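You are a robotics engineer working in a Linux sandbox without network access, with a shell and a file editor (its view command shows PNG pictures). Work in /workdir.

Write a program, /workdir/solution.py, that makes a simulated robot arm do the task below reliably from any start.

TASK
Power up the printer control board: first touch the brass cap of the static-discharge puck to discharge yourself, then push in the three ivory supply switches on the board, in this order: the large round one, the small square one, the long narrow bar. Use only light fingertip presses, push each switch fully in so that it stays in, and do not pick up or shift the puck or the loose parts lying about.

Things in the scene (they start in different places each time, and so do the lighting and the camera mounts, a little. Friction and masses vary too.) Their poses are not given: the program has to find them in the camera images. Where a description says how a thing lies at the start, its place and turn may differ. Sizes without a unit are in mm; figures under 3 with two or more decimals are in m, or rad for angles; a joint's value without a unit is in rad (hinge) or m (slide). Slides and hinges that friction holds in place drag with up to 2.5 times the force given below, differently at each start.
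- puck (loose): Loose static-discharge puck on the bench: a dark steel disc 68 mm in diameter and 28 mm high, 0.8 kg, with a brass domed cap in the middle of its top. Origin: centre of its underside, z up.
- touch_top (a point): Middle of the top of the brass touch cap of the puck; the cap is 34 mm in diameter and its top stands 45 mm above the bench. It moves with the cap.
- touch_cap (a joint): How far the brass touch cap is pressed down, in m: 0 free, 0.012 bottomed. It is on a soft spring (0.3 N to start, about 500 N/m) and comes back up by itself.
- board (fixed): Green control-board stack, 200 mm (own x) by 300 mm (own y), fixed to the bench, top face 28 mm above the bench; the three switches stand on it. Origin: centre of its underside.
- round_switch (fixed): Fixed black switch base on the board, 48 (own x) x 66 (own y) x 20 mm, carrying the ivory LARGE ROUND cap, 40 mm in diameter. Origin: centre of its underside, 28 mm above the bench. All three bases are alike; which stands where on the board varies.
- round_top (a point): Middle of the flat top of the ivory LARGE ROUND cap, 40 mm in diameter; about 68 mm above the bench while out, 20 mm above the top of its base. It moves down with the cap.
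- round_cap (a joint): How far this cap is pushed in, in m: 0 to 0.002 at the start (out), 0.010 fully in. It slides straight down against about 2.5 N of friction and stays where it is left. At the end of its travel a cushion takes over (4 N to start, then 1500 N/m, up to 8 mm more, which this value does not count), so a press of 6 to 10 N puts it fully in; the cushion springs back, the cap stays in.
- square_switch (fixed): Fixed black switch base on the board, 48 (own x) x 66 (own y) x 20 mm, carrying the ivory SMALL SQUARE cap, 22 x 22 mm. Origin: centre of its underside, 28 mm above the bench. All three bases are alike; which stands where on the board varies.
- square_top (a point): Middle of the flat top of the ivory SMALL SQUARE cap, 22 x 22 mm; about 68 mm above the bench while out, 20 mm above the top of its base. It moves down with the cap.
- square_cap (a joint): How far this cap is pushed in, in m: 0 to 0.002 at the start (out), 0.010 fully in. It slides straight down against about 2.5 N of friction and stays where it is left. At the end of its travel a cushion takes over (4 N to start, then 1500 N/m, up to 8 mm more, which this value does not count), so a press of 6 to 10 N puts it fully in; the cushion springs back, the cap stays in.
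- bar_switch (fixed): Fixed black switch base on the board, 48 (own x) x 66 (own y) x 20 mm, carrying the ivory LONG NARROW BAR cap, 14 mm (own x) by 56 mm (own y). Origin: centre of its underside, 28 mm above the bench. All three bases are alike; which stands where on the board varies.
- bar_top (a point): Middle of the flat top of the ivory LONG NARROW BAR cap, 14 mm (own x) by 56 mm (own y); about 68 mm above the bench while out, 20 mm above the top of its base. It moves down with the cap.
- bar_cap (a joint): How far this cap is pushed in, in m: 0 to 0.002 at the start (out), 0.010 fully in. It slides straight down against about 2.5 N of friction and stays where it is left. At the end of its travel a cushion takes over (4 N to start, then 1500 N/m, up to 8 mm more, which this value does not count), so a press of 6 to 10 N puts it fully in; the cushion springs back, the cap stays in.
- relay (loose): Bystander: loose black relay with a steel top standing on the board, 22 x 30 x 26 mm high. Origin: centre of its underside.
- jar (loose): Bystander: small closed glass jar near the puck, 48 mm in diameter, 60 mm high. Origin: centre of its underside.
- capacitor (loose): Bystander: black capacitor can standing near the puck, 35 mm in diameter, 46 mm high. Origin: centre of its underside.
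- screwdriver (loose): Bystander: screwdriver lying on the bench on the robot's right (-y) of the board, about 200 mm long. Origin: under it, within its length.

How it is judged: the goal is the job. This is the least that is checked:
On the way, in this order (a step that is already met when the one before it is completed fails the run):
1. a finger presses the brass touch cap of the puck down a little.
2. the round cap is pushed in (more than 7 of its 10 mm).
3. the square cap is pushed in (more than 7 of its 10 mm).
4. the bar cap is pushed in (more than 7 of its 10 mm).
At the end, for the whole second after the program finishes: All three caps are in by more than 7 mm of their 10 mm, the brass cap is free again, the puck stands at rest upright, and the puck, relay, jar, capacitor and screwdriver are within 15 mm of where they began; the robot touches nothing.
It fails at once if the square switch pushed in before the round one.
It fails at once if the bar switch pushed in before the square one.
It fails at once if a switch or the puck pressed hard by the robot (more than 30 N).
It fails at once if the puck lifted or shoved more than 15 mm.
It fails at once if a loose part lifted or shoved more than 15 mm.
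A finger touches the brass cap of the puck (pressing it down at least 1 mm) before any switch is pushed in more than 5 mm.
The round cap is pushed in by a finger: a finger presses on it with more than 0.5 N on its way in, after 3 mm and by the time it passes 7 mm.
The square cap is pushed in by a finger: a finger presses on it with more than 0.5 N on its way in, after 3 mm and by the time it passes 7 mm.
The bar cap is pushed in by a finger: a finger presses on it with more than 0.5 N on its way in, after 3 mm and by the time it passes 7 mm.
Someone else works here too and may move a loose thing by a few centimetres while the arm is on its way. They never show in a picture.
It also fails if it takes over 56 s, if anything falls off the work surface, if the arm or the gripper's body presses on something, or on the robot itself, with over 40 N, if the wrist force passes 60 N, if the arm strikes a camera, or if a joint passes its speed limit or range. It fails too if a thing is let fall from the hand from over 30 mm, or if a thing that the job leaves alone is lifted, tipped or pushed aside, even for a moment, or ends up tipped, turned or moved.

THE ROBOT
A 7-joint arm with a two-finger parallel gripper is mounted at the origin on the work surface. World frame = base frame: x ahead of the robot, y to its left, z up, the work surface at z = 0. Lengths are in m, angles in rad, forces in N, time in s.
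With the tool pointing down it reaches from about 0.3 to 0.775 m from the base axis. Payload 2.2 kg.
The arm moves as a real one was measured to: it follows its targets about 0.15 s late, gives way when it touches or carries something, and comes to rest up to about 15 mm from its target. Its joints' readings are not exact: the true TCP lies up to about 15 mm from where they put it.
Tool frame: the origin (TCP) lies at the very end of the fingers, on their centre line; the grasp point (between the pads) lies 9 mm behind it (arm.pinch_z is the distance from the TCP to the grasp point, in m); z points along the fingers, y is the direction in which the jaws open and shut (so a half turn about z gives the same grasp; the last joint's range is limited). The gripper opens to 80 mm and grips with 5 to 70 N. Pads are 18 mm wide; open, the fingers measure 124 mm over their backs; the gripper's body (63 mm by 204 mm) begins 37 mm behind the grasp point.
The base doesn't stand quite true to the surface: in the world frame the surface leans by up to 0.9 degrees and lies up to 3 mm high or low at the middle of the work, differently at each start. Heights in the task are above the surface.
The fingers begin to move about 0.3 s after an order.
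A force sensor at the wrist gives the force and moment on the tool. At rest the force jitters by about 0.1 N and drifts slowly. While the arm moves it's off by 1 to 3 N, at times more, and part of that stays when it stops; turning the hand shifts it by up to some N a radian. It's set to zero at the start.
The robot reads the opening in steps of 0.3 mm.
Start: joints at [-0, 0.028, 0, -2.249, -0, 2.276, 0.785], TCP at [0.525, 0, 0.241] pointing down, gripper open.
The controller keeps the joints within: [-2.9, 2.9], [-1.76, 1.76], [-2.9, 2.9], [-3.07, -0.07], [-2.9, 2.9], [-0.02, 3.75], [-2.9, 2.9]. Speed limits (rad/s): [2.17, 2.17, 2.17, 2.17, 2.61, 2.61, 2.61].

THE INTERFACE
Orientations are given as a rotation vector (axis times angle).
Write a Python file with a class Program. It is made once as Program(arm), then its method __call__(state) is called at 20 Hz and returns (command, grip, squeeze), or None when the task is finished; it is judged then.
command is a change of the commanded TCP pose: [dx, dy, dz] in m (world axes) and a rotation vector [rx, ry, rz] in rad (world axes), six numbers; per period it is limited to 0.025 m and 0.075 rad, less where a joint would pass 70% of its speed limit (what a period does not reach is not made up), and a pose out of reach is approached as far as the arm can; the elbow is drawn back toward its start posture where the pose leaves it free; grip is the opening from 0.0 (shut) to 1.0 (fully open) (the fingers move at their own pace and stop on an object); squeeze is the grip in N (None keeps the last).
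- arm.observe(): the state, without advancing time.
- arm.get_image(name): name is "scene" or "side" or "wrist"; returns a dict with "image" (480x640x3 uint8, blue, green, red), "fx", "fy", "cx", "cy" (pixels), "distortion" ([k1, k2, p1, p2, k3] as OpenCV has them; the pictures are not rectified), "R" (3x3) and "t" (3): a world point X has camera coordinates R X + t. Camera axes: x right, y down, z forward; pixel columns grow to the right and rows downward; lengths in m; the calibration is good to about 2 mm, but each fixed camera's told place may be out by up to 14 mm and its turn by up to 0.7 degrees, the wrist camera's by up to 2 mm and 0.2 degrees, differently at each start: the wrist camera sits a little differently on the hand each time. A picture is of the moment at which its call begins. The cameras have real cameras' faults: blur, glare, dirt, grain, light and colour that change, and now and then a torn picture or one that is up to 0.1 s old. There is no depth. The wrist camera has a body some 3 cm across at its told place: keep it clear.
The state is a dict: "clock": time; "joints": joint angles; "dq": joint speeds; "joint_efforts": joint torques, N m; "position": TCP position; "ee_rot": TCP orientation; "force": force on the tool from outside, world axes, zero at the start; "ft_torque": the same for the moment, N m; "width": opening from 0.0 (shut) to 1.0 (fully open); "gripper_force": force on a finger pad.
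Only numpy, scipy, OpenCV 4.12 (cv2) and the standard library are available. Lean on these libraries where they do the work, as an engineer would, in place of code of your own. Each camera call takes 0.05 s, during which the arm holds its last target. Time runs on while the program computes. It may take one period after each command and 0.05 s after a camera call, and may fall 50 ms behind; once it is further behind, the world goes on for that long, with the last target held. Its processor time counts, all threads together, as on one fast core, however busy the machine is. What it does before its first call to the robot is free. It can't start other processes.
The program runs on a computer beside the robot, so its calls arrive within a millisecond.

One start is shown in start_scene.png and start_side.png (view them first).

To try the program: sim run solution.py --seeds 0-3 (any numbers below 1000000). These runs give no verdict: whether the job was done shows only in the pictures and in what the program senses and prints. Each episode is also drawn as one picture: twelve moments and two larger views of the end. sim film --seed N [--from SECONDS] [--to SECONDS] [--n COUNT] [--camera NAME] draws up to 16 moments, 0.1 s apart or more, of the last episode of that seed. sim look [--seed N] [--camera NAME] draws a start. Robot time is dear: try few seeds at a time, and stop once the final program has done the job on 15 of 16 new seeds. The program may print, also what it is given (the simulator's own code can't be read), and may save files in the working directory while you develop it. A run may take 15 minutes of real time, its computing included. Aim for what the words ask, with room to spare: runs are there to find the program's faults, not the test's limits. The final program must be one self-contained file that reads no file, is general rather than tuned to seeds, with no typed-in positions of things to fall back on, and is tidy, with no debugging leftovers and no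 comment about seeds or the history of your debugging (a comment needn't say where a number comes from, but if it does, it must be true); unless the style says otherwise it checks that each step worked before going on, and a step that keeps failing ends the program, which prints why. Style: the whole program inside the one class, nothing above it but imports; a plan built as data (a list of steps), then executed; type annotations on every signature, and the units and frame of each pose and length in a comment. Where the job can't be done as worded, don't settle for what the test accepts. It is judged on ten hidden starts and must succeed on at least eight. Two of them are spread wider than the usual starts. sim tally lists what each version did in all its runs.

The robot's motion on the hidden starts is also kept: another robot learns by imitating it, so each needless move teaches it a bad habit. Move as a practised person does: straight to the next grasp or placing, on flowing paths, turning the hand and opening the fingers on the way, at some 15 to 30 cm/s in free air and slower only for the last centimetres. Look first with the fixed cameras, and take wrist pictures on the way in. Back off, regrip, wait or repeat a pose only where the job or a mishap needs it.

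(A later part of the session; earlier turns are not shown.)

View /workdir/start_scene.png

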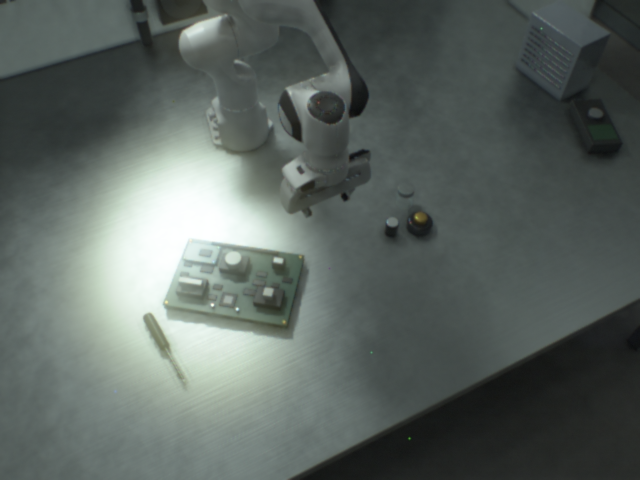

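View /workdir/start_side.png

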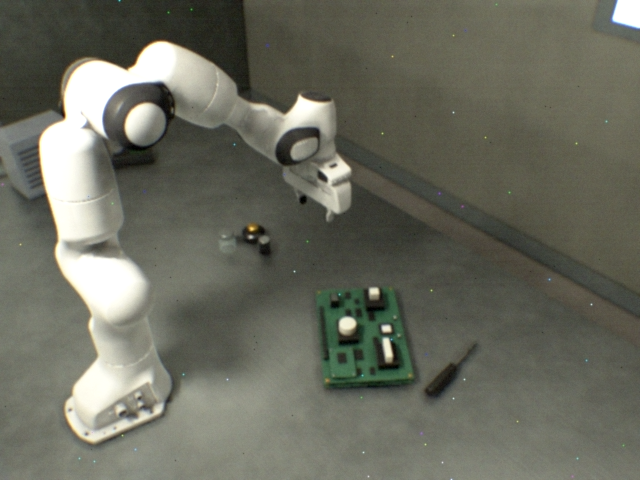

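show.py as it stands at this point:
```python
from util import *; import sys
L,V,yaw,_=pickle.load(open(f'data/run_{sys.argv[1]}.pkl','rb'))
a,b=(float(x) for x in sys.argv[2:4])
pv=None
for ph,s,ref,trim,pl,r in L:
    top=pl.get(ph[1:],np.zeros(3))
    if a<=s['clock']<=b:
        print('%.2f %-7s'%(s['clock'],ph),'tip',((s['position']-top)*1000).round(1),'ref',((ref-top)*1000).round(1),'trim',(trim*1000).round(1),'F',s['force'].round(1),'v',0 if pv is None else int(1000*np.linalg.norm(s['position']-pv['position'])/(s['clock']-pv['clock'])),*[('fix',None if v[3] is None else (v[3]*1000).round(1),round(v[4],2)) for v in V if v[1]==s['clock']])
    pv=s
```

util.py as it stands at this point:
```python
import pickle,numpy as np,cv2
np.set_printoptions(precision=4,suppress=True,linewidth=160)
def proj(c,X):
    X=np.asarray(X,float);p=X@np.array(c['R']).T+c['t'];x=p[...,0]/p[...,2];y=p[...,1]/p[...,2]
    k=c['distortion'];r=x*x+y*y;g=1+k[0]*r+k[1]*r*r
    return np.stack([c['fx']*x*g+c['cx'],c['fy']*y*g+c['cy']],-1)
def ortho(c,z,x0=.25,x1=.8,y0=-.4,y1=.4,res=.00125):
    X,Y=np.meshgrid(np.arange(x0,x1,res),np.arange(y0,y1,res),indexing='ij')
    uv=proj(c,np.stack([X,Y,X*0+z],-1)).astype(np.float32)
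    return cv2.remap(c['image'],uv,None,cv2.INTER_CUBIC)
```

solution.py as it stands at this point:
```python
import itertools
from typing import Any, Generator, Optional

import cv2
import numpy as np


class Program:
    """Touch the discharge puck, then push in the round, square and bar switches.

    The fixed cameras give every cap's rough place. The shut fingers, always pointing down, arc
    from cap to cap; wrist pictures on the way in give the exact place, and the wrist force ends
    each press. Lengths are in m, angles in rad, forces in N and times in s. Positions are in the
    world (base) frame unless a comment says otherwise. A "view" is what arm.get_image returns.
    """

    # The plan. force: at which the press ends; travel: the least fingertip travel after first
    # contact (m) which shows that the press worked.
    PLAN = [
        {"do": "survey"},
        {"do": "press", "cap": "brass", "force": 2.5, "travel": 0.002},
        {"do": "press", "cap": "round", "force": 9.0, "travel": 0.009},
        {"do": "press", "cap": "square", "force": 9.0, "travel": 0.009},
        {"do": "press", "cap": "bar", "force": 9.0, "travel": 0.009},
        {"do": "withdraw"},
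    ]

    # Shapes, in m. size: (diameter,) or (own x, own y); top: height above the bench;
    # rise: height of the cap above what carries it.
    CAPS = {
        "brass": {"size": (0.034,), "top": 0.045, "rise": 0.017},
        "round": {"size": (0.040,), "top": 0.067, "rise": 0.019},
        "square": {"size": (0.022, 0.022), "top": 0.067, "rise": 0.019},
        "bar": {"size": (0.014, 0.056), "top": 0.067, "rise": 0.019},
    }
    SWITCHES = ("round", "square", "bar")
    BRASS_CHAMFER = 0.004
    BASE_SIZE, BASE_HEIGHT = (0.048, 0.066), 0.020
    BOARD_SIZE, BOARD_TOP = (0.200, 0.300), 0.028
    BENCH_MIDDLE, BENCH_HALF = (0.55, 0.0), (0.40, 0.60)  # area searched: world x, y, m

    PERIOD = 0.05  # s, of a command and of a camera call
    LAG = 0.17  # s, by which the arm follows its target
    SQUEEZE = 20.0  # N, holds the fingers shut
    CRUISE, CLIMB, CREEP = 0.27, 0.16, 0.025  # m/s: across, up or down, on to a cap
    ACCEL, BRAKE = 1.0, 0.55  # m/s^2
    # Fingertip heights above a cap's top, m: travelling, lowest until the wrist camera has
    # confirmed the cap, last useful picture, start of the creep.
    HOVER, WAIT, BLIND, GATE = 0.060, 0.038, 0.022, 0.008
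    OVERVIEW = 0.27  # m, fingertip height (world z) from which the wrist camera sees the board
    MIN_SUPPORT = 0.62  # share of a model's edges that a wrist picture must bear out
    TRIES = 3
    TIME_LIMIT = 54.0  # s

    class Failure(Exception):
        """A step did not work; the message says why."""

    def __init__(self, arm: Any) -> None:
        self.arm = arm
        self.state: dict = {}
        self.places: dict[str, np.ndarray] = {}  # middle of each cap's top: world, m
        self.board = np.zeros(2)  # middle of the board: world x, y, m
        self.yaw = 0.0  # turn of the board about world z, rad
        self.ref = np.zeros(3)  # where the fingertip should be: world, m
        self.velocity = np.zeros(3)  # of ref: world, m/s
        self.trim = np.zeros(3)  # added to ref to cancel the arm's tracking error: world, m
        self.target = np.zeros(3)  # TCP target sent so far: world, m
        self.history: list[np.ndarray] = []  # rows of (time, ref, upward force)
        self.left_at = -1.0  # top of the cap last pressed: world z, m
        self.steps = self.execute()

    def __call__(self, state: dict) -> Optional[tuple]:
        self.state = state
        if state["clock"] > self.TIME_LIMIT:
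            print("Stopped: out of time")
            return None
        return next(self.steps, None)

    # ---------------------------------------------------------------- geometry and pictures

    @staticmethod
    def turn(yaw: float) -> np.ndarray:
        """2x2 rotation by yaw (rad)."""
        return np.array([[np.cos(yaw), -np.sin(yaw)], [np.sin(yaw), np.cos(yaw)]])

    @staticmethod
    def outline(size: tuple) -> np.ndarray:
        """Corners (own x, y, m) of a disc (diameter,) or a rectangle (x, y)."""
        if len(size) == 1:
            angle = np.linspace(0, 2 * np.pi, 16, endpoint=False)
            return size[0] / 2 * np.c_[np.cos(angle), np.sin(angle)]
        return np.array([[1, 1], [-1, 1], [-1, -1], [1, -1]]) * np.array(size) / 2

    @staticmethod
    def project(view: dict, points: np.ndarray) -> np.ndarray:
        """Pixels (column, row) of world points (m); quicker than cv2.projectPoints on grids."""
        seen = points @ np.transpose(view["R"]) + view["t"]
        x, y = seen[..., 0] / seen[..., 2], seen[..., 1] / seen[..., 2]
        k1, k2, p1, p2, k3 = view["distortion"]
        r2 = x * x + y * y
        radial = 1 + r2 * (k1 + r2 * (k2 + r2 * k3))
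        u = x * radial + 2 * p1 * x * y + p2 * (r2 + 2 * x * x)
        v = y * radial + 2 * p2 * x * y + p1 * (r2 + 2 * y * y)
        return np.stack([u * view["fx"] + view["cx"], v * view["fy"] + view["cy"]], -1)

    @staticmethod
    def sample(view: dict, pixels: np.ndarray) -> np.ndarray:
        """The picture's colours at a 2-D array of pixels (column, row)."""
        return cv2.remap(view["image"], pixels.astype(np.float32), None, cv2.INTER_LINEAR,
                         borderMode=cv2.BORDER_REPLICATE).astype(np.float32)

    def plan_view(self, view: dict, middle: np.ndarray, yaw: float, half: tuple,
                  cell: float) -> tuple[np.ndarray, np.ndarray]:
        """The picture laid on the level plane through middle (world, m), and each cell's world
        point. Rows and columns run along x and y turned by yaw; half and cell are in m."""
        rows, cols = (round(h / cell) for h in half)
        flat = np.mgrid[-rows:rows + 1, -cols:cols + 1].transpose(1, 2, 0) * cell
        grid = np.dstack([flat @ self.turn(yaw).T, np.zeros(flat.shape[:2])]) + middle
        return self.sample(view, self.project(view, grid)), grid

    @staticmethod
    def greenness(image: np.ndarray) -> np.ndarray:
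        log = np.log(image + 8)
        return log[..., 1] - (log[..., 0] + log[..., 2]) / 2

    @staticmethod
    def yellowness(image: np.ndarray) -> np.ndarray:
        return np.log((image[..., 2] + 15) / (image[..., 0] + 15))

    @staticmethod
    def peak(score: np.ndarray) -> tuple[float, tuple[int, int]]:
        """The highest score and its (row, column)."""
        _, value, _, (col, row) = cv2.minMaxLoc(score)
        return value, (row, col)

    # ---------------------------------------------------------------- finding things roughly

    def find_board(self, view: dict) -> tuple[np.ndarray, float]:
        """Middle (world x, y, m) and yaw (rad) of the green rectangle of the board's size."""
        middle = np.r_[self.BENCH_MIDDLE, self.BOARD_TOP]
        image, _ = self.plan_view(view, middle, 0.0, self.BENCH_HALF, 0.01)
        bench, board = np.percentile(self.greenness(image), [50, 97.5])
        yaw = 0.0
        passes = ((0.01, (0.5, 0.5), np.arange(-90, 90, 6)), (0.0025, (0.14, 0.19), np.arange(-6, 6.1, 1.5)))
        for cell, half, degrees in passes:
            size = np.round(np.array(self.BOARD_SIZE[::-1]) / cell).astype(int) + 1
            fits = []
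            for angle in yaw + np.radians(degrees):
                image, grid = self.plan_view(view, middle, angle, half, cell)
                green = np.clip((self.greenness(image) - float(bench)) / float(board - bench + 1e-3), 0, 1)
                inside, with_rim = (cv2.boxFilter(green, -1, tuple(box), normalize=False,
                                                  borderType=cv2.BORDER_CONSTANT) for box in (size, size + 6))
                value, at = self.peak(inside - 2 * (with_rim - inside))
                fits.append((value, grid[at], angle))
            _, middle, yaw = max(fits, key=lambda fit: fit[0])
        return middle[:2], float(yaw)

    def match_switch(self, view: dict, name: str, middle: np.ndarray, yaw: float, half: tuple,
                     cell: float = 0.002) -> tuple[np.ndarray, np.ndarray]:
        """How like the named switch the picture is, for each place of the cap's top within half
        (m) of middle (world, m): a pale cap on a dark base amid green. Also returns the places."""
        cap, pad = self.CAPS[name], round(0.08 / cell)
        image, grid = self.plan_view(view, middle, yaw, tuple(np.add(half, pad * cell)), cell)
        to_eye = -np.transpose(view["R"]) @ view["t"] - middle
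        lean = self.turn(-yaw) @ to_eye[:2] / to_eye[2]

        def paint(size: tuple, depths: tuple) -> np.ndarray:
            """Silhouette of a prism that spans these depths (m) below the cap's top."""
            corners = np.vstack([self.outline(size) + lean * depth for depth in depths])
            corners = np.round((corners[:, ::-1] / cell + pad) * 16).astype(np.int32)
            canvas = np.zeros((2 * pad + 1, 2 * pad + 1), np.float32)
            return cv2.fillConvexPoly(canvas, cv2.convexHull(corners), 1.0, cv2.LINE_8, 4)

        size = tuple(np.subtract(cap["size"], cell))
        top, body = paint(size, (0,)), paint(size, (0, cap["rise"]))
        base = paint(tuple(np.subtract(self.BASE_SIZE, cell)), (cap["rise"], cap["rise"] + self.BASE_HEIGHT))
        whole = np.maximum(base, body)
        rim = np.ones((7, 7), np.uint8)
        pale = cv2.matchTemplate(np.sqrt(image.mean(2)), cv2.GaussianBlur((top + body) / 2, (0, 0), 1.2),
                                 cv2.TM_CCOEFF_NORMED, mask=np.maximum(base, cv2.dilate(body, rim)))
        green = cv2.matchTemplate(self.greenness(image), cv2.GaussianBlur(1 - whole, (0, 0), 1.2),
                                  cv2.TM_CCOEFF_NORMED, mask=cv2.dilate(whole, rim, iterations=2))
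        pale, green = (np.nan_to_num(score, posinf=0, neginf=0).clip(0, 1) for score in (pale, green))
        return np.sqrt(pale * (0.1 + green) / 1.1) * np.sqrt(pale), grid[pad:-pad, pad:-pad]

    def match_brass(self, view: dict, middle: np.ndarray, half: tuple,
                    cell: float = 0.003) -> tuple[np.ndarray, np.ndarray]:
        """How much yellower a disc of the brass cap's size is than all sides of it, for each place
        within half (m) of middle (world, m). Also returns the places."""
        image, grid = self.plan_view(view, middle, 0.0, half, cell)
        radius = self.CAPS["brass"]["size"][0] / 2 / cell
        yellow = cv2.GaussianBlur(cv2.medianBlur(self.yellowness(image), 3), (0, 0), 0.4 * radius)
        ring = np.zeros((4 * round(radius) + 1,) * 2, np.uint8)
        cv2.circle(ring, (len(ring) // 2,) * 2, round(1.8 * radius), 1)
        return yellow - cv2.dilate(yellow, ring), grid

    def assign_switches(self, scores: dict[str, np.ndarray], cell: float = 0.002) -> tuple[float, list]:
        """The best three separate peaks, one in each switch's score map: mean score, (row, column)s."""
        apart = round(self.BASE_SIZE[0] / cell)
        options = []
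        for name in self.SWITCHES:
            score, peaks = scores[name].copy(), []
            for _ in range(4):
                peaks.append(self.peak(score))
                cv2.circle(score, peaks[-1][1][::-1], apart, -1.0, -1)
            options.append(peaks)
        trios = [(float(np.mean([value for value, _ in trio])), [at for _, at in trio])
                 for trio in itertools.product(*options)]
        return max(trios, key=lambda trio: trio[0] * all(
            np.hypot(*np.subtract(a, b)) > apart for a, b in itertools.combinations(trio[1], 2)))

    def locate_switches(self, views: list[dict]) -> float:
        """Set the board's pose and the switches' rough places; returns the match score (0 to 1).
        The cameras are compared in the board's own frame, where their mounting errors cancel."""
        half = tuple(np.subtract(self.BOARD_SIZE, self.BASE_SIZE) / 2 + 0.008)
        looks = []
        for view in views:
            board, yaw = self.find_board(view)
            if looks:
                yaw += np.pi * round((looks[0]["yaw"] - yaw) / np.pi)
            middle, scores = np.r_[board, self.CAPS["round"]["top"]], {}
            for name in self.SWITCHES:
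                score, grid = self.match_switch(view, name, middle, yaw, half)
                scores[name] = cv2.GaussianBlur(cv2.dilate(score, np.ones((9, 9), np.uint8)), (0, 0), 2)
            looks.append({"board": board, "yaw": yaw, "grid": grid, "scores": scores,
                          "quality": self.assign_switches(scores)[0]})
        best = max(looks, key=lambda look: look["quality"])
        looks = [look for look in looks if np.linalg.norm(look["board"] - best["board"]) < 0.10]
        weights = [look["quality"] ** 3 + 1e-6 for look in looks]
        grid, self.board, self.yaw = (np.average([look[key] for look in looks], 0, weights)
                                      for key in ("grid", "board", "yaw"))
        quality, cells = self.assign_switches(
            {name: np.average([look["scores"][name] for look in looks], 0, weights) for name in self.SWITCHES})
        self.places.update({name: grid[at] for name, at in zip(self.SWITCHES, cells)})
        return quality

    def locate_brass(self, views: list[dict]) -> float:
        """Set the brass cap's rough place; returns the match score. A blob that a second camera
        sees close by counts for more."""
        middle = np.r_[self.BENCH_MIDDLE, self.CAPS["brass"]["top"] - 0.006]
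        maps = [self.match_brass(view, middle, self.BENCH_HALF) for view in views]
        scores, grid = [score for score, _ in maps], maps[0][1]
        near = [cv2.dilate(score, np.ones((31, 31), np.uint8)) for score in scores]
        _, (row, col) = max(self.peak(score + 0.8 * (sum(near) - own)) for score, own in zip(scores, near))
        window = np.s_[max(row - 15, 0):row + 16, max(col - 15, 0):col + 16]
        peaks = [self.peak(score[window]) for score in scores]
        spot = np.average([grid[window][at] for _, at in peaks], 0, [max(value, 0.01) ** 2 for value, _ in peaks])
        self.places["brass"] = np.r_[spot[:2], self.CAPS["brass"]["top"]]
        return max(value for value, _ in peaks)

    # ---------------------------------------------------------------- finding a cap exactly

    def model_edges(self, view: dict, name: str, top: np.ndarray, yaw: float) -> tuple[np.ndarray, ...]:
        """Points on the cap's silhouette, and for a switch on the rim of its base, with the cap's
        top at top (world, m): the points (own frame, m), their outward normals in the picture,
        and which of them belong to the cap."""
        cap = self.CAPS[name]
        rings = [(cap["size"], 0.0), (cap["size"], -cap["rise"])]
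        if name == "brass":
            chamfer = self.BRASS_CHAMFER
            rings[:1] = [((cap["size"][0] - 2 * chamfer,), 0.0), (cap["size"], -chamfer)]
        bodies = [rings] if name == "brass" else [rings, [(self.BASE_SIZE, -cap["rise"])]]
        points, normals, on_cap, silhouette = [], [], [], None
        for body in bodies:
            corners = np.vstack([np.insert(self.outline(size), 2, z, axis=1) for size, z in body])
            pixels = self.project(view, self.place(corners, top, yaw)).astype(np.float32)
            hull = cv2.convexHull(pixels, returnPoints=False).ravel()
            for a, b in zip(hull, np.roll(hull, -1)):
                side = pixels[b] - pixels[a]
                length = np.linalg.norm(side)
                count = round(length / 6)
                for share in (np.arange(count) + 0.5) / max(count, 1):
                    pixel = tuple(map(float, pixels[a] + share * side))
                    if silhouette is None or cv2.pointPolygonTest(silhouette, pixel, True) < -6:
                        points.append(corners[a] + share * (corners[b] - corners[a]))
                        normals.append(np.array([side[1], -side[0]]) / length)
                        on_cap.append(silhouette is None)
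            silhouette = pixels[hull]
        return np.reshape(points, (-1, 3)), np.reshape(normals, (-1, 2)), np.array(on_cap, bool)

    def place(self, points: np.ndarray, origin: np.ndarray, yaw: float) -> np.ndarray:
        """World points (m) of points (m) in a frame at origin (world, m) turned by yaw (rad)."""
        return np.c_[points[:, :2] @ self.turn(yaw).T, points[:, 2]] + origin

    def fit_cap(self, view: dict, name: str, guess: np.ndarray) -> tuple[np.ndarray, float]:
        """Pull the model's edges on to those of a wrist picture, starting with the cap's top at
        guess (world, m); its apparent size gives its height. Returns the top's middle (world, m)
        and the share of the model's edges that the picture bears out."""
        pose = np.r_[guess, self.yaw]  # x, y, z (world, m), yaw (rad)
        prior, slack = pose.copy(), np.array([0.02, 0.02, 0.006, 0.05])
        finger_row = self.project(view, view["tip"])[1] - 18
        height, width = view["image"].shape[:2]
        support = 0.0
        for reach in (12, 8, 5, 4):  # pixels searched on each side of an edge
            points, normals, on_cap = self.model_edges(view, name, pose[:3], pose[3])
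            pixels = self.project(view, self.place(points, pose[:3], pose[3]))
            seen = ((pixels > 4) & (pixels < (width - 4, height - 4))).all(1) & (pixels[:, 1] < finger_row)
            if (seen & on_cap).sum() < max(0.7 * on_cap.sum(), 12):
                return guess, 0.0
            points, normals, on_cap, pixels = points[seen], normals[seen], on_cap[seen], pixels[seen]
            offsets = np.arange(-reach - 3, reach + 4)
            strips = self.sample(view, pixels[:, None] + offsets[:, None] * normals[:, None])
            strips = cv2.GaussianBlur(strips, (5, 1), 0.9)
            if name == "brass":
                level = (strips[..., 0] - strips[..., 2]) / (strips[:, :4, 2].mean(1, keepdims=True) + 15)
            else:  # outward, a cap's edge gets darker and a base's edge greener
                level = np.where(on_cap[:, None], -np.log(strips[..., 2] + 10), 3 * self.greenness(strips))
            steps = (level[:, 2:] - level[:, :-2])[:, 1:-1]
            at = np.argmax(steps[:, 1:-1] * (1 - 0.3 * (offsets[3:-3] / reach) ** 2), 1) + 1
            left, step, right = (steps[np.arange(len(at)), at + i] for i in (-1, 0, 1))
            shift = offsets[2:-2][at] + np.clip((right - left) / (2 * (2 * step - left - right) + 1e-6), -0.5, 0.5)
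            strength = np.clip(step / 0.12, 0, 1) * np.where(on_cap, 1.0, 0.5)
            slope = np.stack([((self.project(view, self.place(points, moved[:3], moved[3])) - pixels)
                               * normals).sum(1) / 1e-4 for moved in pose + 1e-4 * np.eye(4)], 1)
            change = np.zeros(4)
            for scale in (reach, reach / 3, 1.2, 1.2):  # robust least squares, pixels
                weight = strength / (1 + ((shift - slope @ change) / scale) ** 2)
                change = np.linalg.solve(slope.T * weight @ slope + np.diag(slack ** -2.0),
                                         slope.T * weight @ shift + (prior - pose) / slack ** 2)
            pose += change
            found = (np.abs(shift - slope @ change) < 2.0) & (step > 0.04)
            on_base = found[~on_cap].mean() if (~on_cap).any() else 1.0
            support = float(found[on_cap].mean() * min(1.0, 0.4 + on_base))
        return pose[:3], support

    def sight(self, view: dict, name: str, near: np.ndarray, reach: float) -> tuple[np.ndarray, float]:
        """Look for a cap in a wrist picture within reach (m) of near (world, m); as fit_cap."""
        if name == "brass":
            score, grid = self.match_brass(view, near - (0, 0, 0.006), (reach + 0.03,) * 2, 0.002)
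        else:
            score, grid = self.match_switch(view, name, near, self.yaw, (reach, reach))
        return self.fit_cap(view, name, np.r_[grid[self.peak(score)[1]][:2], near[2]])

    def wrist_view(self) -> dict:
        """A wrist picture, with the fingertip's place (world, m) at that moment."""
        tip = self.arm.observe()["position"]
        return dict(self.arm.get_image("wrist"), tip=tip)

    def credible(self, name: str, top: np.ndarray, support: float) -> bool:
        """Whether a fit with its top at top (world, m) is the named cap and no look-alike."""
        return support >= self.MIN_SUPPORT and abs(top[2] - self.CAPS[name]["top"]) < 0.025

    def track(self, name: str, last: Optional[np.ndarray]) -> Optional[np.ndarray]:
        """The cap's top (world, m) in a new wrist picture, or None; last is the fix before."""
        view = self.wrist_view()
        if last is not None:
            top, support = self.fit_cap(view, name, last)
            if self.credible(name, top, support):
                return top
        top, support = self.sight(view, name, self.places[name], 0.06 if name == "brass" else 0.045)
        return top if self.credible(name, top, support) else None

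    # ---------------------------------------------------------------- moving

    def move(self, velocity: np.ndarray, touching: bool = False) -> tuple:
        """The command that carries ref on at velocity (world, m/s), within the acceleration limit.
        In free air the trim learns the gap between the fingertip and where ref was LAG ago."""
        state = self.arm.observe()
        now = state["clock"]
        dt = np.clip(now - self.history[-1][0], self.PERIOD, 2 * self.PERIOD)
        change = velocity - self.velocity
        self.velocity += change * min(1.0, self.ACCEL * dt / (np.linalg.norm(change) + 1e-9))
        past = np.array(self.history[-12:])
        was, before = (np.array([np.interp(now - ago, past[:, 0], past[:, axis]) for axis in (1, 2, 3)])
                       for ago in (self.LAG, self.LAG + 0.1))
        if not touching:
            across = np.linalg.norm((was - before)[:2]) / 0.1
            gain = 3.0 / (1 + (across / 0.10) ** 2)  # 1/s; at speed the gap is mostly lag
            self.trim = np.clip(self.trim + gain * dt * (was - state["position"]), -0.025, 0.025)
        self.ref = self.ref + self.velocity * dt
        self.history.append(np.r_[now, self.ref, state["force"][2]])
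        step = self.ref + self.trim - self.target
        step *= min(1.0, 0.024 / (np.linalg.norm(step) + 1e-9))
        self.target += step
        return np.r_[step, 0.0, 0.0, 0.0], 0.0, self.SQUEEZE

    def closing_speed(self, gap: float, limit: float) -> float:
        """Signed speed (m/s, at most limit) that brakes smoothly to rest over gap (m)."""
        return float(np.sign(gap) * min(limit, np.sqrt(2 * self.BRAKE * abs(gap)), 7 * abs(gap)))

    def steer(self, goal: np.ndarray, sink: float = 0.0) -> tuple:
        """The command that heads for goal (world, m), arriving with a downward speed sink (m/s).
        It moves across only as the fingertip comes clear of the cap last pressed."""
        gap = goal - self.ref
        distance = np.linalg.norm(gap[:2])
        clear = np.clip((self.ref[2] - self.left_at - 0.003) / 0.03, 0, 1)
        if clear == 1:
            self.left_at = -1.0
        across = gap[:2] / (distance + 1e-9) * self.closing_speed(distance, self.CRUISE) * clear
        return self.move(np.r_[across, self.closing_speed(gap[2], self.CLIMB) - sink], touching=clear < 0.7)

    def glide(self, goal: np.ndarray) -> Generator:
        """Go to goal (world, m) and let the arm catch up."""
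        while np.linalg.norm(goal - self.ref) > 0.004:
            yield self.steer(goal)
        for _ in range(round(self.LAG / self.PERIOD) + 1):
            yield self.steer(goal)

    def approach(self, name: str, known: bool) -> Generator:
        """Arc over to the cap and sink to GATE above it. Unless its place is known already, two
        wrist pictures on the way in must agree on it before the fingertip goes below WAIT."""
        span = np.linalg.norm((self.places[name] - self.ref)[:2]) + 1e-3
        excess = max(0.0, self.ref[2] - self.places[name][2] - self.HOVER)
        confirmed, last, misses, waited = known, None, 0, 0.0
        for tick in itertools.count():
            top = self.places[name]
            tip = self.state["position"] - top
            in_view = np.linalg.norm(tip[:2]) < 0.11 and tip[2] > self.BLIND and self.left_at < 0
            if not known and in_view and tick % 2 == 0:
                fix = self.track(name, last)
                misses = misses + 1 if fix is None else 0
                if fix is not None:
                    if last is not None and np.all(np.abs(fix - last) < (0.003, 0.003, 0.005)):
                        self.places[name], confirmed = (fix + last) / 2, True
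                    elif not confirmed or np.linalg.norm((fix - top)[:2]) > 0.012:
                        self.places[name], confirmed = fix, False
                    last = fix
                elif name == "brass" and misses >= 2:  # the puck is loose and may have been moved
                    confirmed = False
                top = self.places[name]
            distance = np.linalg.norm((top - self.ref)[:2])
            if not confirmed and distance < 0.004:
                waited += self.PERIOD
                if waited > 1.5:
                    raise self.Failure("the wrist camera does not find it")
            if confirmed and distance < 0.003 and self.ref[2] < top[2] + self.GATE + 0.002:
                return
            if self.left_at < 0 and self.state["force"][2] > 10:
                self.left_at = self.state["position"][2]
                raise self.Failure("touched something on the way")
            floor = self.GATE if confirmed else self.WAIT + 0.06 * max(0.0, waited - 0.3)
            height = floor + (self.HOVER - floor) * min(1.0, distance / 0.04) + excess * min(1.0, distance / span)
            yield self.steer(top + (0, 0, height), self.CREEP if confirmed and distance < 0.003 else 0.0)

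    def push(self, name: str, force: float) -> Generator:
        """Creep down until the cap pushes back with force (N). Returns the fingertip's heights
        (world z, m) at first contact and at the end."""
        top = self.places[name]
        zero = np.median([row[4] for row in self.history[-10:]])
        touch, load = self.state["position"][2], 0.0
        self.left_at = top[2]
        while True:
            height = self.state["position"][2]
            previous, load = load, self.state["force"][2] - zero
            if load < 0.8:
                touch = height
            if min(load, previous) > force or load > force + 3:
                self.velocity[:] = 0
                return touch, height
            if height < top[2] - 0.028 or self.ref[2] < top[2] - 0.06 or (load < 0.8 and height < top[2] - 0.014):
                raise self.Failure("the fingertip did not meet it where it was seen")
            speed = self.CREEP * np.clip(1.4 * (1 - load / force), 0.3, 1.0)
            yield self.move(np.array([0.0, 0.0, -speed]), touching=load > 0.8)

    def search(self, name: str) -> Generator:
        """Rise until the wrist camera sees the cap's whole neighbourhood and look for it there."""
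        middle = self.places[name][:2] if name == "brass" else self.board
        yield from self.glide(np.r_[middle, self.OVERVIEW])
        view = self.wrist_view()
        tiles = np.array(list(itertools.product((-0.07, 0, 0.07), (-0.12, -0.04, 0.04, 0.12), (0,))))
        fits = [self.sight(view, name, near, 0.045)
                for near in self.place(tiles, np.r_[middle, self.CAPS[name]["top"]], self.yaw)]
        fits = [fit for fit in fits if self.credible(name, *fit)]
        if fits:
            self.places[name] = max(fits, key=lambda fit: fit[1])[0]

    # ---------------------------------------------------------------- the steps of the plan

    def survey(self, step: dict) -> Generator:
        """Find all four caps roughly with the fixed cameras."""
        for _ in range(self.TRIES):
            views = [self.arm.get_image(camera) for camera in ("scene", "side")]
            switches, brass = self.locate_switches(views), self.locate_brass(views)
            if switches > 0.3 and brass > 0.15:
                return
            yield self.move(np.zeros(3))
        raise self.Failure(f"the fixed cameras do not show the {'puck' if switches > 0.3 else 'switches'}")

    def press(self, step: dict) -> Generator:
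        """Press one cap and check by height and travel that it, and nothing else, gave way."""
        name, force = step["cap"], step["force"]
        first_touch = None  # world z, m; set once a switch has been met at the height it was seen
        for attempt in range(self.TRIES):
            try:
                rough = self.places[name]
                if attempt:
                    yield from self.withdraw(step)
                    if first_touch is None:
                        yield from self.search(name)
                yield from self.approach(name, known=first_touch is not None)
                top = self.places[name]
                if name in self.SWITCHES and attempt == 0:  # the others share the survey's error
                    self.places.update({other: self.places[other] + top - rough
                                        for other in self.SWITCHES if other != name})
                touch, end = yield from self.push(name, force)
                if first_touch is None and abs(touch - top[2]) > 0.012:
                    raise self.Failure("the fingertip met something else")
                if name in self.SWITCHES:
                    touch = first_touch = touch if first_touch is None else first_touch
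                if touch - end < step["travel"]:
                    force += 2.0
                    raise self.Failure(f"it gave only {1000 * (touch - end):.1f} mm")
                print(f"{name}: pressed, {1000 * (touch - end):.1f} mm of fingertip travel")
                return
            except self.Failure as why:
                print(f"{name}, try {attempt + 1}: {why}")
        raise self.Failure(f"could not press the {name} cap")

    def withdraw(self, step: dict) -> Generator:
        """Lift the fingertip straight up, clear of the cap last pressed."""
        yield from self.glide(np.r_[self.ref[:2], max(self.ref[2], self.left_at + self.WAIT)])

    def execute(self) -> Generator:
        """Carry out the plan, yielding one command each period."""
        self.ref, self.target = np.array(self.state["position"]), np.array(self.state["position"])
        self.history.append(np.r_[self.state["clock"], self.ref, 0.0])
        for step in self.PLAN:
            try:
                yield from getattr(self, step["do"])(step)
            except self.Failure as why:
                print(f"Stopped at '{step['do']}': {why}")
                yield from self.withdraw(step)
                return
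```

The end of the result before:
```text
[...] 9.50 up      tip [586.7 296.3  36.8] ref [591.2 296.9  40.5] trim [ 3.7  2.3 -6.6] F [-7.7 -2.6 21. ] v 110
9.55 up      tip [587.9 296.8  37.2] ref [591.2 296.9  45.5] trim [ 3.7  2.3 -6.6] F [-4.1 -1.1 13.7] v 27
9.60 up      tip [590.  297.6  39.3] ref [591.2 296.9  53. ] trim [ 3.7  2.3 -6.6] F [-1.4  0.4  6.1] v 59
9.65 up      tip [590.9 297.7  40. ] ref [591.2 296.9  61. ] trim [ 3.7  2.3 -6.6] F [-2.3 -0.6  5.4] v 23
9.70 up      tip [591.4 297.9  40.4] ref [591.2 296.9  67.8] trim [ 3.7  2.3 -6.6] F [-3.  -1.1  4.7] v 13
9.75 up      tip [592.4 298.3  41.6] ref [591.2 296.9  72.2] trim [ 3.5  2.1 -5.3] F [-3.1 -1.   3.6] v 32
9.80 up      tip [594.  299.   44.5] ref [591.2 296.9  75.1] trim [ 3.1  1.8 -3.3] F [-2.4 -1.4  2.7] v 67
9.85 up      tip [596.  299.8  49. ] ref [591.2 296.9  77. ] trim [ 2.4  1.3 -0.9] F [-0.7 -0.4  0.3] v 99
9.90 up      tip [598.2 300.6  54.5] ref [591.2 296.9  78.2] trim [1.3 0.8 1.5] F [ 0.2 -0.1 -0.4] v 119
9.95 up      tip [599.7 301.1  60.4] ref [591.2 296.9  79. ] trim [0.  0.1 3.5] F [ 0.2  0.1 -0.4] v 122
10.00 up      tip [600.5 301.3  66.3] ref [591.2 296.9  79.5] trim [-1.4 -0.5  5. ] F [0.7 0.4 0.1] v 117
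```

```bash
cd /workdir; python3 show.py 73625748 1.5 2.2 | cut -c1-130; python3 - <<'E'
from util import *; from solution import Program
tiles=[]
for n,top in ((89708452,(.4965,.2635,.0544)),(73625748,(.5825,.292,.049)),(96767371,(.416,.274,.05))):
    log,ims,T,yaw=pickle.load(open(f'data/probe_{n}.pkl','rb'))
    L=[i for i in ims if i[0]=='brass']
    for t,s,c in (L[6],L[-1]):
        u,v=proj(c,np.array(top)-(0,0,.015)).astype(int); S=3.2
        im=c['image'][v-100:v+100,u-100:u+100]; im=cv2.resize((255*(im/im.max())**.55).astype(np.uint8),None,fx=S,fy=S,interpolation=cv2.INTER_CUBIC)
        a=np.linspace(0,6.283,40)
        for r,z in ((13,0),(17,-4),(17,-17),(28,-17),(34,-23),(34,-45)):
            for p in proj(c,np.c_[r*np.cos(a),r*np.sin(a),z+0*a]/1000+top): cv2.circle(im,tuple(((p-(u-100,v-100)+.5)*S).astype(int)),1,(0,0,255),-1)
        tiles.append(im)
cv2.imwrite('m0.png',np.vstack([np.hstack(tiles[i::2]) for i in (0,1)]))
E
```

View /workdir/m0.png

```text
1.55 Abrass  tip [-11.5 -14.5  85.5] ref [-0.1 -1.4 46.1] trim [ 5.3  5.6 -3.2] F [0.1 1.7 0.5] v 268
1.60 Abrass  tip [-8.5 -3.4 75.1] ref [ 0.4  0.2 26.2] trim [ 7.   4.9 -4.9] F [-0.3  3.2 -0.5] v 255 ('fix', array([578.4, 291.9,
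1.70 Abrass  tip [-5.9  5.7 54.5] ref [ 0.3  0.1 18.9] trim [ 8.   4.2 -5.7] F [-0.8  1.  -0.8] v 226
1.75 Abrass  tip [-4.7  6.4 44.2] ref [0.1 0.  9.1] trim [ 9.1  2.7 -6.9] F [-0.1  1.7 -0.5] v 209 ('fix', array([580. , 291.6,  4
1.85 Pbrass  tip [-2.   3.1 23.5] ref [0.  0.  6.7] trim [ 9.5  2.3 -7.1] F [0.5 0.3 0.8] v 210
1.90 Pbrass  tip [-0.8  1.  14.3] ref [0.  0.  5.5] trim [ 9.6  2.1 -6.9] F [-0.2  0.7  0.6] v 190
1.95 Pbrass  tip [0.1 0.4 7.1] ref [0.  0.  5.1] trim [ 9.6  2.1 -6.9] F [-1.1  0.6  2.8] v 145
2.00 up      tip [579.3 293.8  37.6] ref [578.8 293.3  42.9] trim [ 9.6  2.1 -6.9] F [-7.1 -2.2 16.8] v 96
2.05 up      tip [580.9 294.4  38.1] ref [578.8 293.3  47.9] trim [ 9.6  2.1 -6.9] F [-3.5 -1.   9.9] v 34
2.10 up      tip [582.9 295.   39.9] ref [578.8 293.3  55.4] trim [ 9.6  2.1 -6.9] F [-1.4  0.2  5.6] v 54
2.15 up      tip [583.9 295.2  40.6] ref [578.8 293.3  61.7] trim [ 9.6  2.1 -6.9] F [-2.2 -0.1  4.9] v 24
2.20 up      tip [584.5 295.4  41.1] ref [578.8 293.3  65.7] trim [ 8.8  1.8 -6.2] F [-2.7 -0.8  3.9] v 16
```

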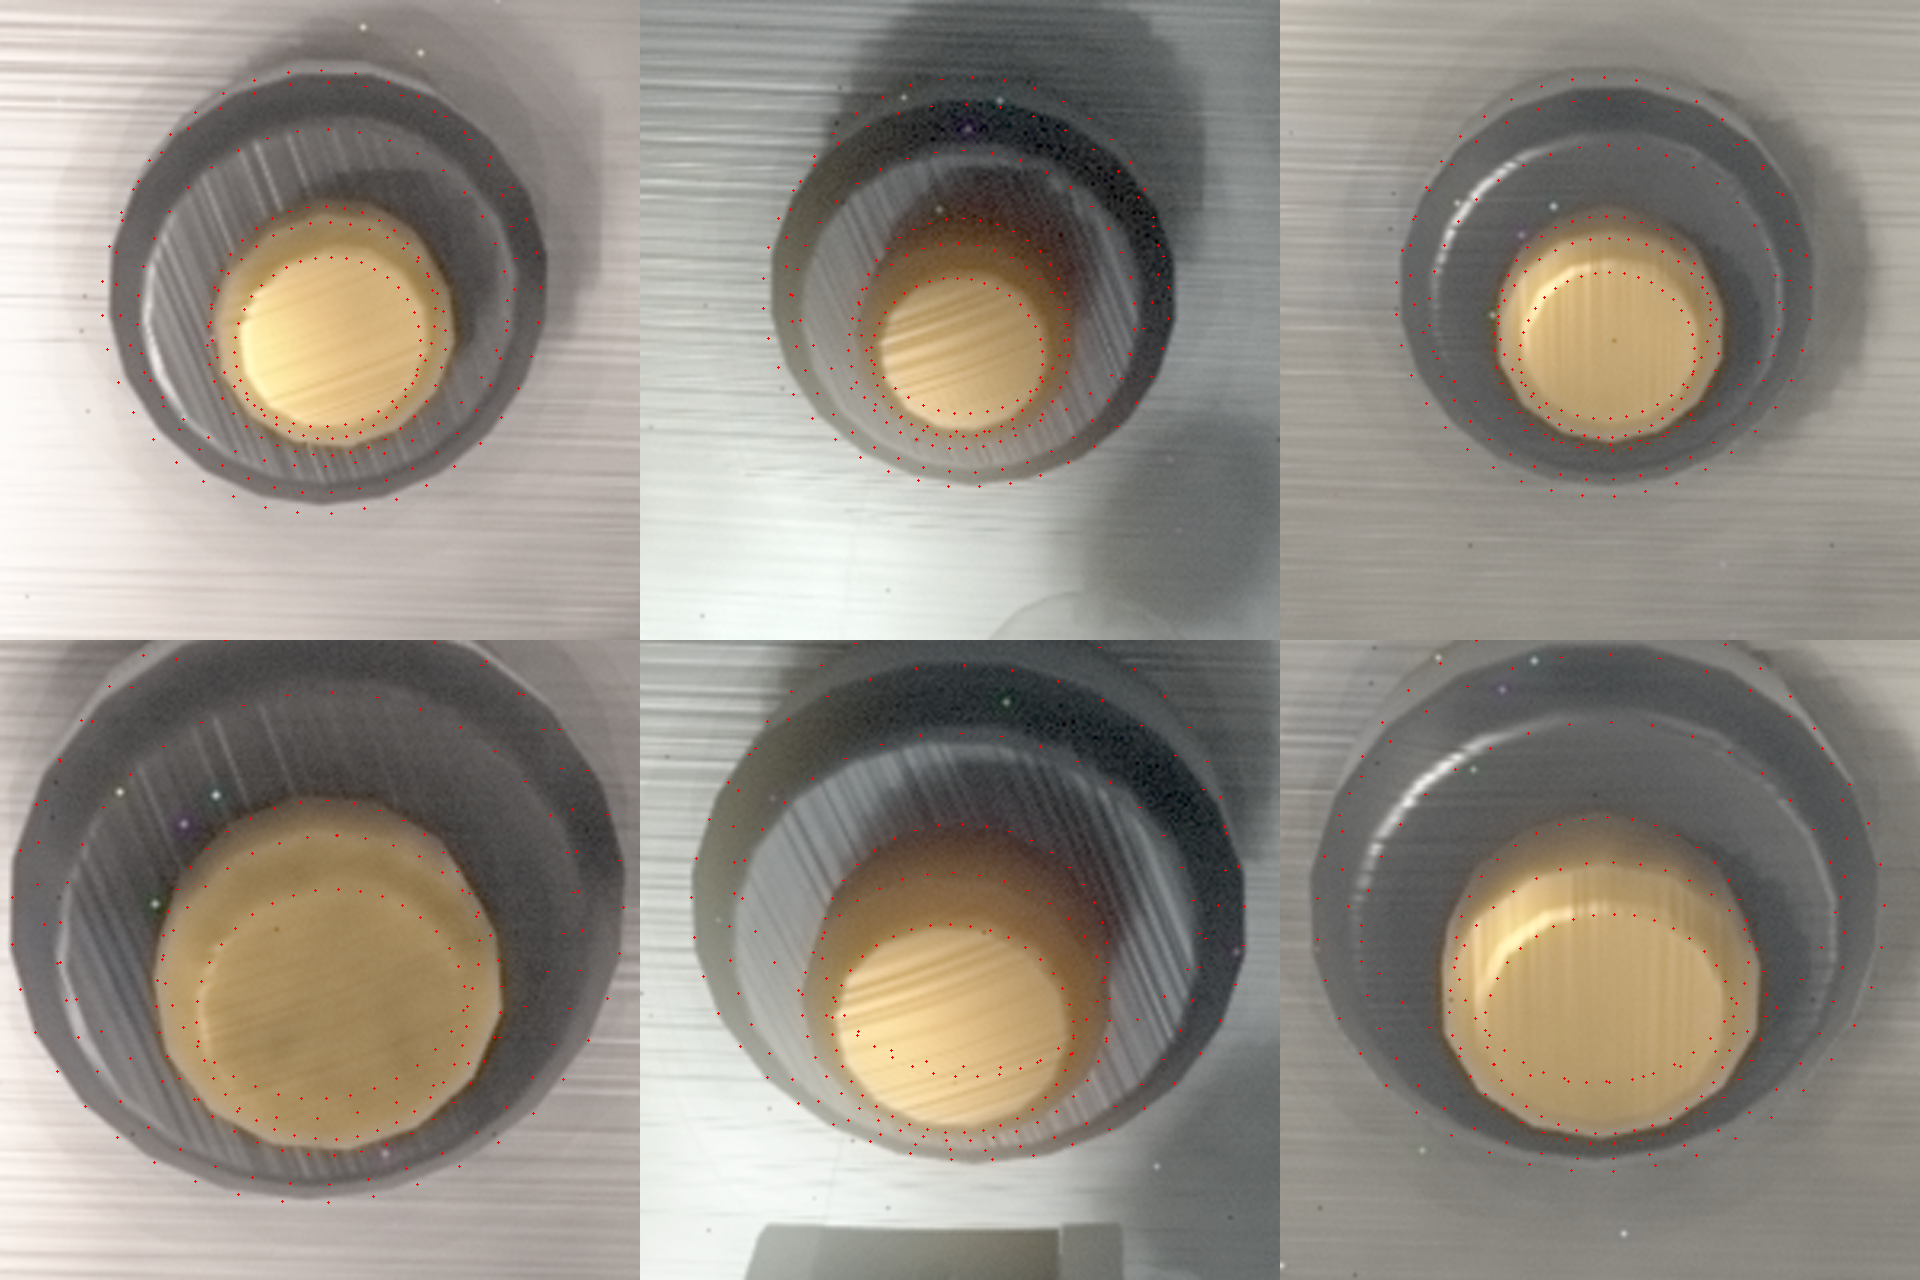

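```bash
cd /workdir; python3 - <<'E'
s=open('solution.py').read()
def rep(a,b):
    global s
    assert s.count(a)==1,a
    s=s.replace(a,b)
rep("""    BRASS_CHAMFER = 0.004
""","""    BRASS_CHAMFER = 0.005
    PUCK_RIM_SIZE, PUCK_RIM_DEPTH = (0.0675,), 0.032  # the puck's widest rim, below the brass top
""")
rep("""        if name == "brass":
            chamfer = self.BRASS_CHAMFER
            rings[:1] = [((cap["size"][0] - 2 * chamfer,), 0.0), (cap["size"], -chamfer)]
        bodies = [rings] if name == "brass" else [rings, [(self.BASE_SIZE, -cap["rise"])]]
""","""        rim = (self.BASE_SIZE, -cap["rise"])
        if name == "brass":
            chamfer = self.BRASS_CHAMFER
            rings[:1] = [((cap["size"][0] - 2 * chamfer,), 0.0), (cap["size"], -chamfer)]
            rim = (self.PUCK_RIM_SIZE, -self.PUCK_RIM_DEPTH)
""")
rep("for body in bodies:","for body in (rings, [rim]):")
rep("and for a switch on the rim of its base, with","and on the rim of the base or puck below it, with")
rep("""            if name == "brass":
                level = (strips[..., 0] - strips[..., 2]) / (strips[:, :4, 2].mean(1, keepdims=True) + 15)
            else:  # outward, a cap's edge gets darker and a base's edge greener
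                level = np.where(on_cap[:, None], -np.log(strips[..., 2] + 10), 3 * self.greenness(strips))
""","""            light = np.log(strips[..., 2] + 10)
            if name == "brass":  # outward, the cap's edge gets less yellow and the puck's lighter
                level = np.where(on_cap[:, None], -self.yellowness(strips), light)
            else:  # outward, a cap's edge gets darker and a base's greener
                level = np.where(on_cap[:, None], -light, 3 * self.greenness(strips))
""")
rep("np.where(on_cap, 1.0, 0.5)","np.where(on_cap == (name == \"brass\"), 0.4, 1.0)")
rep("angle = np.linspace(0, 2 * np.pi, 16, endpoint=False)","angle = np.linspace(0, 2 * np.pi, 20, endpoint=False)")
# motion
rep("LAG = 0.17","LAG = 0.20")
rep("HOVER, WAIT, BLIND, GATE = 0.060, 0.038, 0.022, 0.008","HOVER, WAIT, BLIND, GATE = 0.060, 0.038, 0.024, 0.015")
rep("""            gain = 3.0 / (1 + (across / 0.10) ** 2)  # 1/s; at speed the gap is mostly lag
""","""            gain = np.array([2.8, 2.8, 0.6]) / (1 + (across / 0.10) ** 2)  # 1/s; at speed the gap is mostly lag
""")
rep("7 * abs(gap)","5.5 * abs(gap)")
rep('''    def steer(self, goal: np.ndarray, sink: float = 0.0) -> tuple:
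        """The command that heads for goal (world, m), arriving with a downward speed sink (m/s).
''','''    def landing_speed(self, top: np.ndarray) -> float:
        """Downward speed (m/s) that eases to CREEP just above a cap's top (world, m)."""
        return min(self.CLIMB, self.CREEP + 2.5 * max(0.0, self.ref[2] - top[2] - 0.005))

    def steer(self, goal: np.ndarray, sink: float = CLIMB) -> tuple:
        """The command that heads for goal (world, m), going down no faster than sink (m/s).
''')
rep("self.closing_speed(gap[2], self.CLIMB) - sink], touching=clear < 0.7)","max(self.closing_speed(gap[2], self.CLIMB), -sink)], clear < 0.7)")
rep("""        across = gap[:2]""","""        else:  # the trim learnt going down is wrong going up, as the joints' friction reverses
            self.trim[:2] *= 0.6
        across = gap[:2]""")
rep("floor = self.GATE if confirmed else","floor = 0.0 if confirmed else")
rep("if confirmed and distance < 0.003 and self.ref[2] < top[2] + self.GATE + 0.002:","if confirmed and distance < 0.002 and self.ref[2] < top[2] + self.GATE:")
rep("min(1.0, distance / 0.04) + excess","min(1.0, distance / 0.04) ** 0.7 + excess")
rep("self.CREEP if confirmed and distance < 0.003 else 0.0)","self.landing_speed(top))")
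rep('''    def push(self, name: str, force: float) -> Generator:
        """Creep down until the cap pushes back with force (N). Returns the fingertip's heights
        (world z, m) at first contact and at the end."""''','''    def push(self, name: str, force: float, travel: float) -> Generator:
        """Creep down until the cap has given by travel (m) and pushes back with force (N), or a
        little more if it will not give. Returns the fingertip's heights (world z, m) at first
        contact and at the end."""''')
rep("""            if load < 0.8:
                touch = height
            if min(load, previous) > force or load > force + 3:""","""            free = load < self.TOUCH
            if free:
                touch = height
            if (min(load, previous) > force and touch - height >= travel) or load > force + 3:""")
rep("(load < 0.8 and height","(free and height")
rep("""            speed = self.CREEP * np.clip(1.4 * (1 - load / force), 0.3, 1.0)
            yield self.move(np.array([0.0, 0.0, -speed]), touching=load > 0.8)""","""            speed = self.landing_speed(top) if free else self.CREEP * np.clip(2 * (1 - load / force), 0.5, 1.0)
            yield self.move(np.r_[5 * (top - self.ref)[:2], -speed], touching=not free)""")
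rep("self.push(name, force)",'self.push(name, force, step["travel"])')
rep("""    SQUEEZE =""","""    TOUCH = 1.1  # N, the least upward force taken for contact
    SQUEEZE =""")
s=s.replace('"force": 9.0','"force": 8.5').replace('"force": 2.5, "travel": 0.002','"force": 2.3, "travel": 0.002')
open('solution.py','w').write(s)
E
sed -i 's/name,force)/name,force,tr)/g' wrap.txt
cat > tb.py <<'E'
from util import *; from solution import Program
for depth in (.028,.032,.036):
  Program.PUCK_RIM_DEPTH=depth; print('depth',depth)
  for n in (89708452,73625748,96767371):
    log,ims,T,yaw=pickle.load(open(f'data/probe_{n}.pkl','rb'))
    p=Program(None); p.yaw=yaw; tag,xy,z=T[0]; o=[]
    for t,s,c in [i for i in ims if i[0]==tag][3:]:
        c['tip']=s['position']; r,sup=p.sight(c,tag,np.r_[xy,.045],.06); o.append(np.r_[(r-np.r_[xy,0])*1000,sup*100])
    print(np.array(o).T.round(0))
E
python3 tb.py
```

```text
depth 0.028
[[ 26.  26.  26.  26.  26.  26.  26.  26.  26.]
 [-22. -22. -23. -22. -22. -22. -22. -21. -21.]
 [ 56.  58.  61.  61.  61.  61.  61.  61.  61.]
 [ 53.  67.  83.  81.  81.  79.  54.  41.  39.]]
[[-1. -2. -2. -2. -2. -2. -2. -2. -2.]
 [-1. -0. -0. -0. -0.  0.  1.  1.  1.]
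 [52. 52. 56. 56. 56. 56. 56. 56. 56.]
 [72. 40. 38. 35. 36. 32. 39. 46. 50.]]
[[ 10.   9.   9.   9.   9.   9.   9.   9.   9.]
 [-21. -20. -21. -20. -20. -20. -19. -19. -19.]
 [ 53.  54.  56.  56.  56.  55.  55.  54.  55.]
 [ 64.  71.  71.  74.  79.  75.  73.  80.  75.]]
depth 0.032
[[ 27.  26.  27.  26.  26.  26.  26.  26.  26.]
 [-22. -22. -23. -22. -22. -22. -21. -21. -21.]
 [ 60.  62.  65.  65.  65.  65.  65.  65.  65.]
 [ 66.  43.  60.  52.  57.  43.  41.  28.  31.]]
[[-1. -2. -2. -2. -2. -2. -2. -2. -2.]
 [-1. -0. -0. -0. -0.  0.  1.  1.  1.]
 [56. 56. 60. 60. 60. 60. 60. 60. 60.]
 [32. 31. 33. 36. 36. 36. 28. 26. 37.]]
[[ 10.   9.   9.   9.   9.   9.   9.   9.   9.]
 [-21. -20. -21. -20. -20. -20. -19. -19. -19.]
 [ 57.  58.  60.  60.  60.  60.  60.  59.  60.]
 [ 52.  52.  57.  57.  52.  45.  34.  29.  38.]]
depth 0.036
[[ 30.  26.  26.  26.  26.  26.  26.  25.  25.]
 [-27. -22. -23. -22. -22. -22. -22. -22. -22.]
 [ 62.  66.  69.  69.  69.  69.  69.  60.  60.]
 [ 45.  26.  29.  26.  31.  25.  16.  48.  50.]]
[[-2. -2. -2. -2. -2. -2. -2. -7. -7.]
 [-0. -0. -0. -0. -0.  0.  1.  2.  2.]
 [51. 59. 64. 64. 64. 64. 64. 45. 45.]
 [47. 26. 28. 45. 39. 30. 33. 59. 69.]]
[[ 10.   9.   9.   9.   9.   9.   9.   9.   9.]
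 [-21. -20. -20. -20. -20. -20. -19. -19. -19.]
 [ 61.  61.  63.  64.  64.  64.  64.  64.  64.]
 [ 25.  42.  43.  36.  38.  36.  40.  41.  43.]]
```

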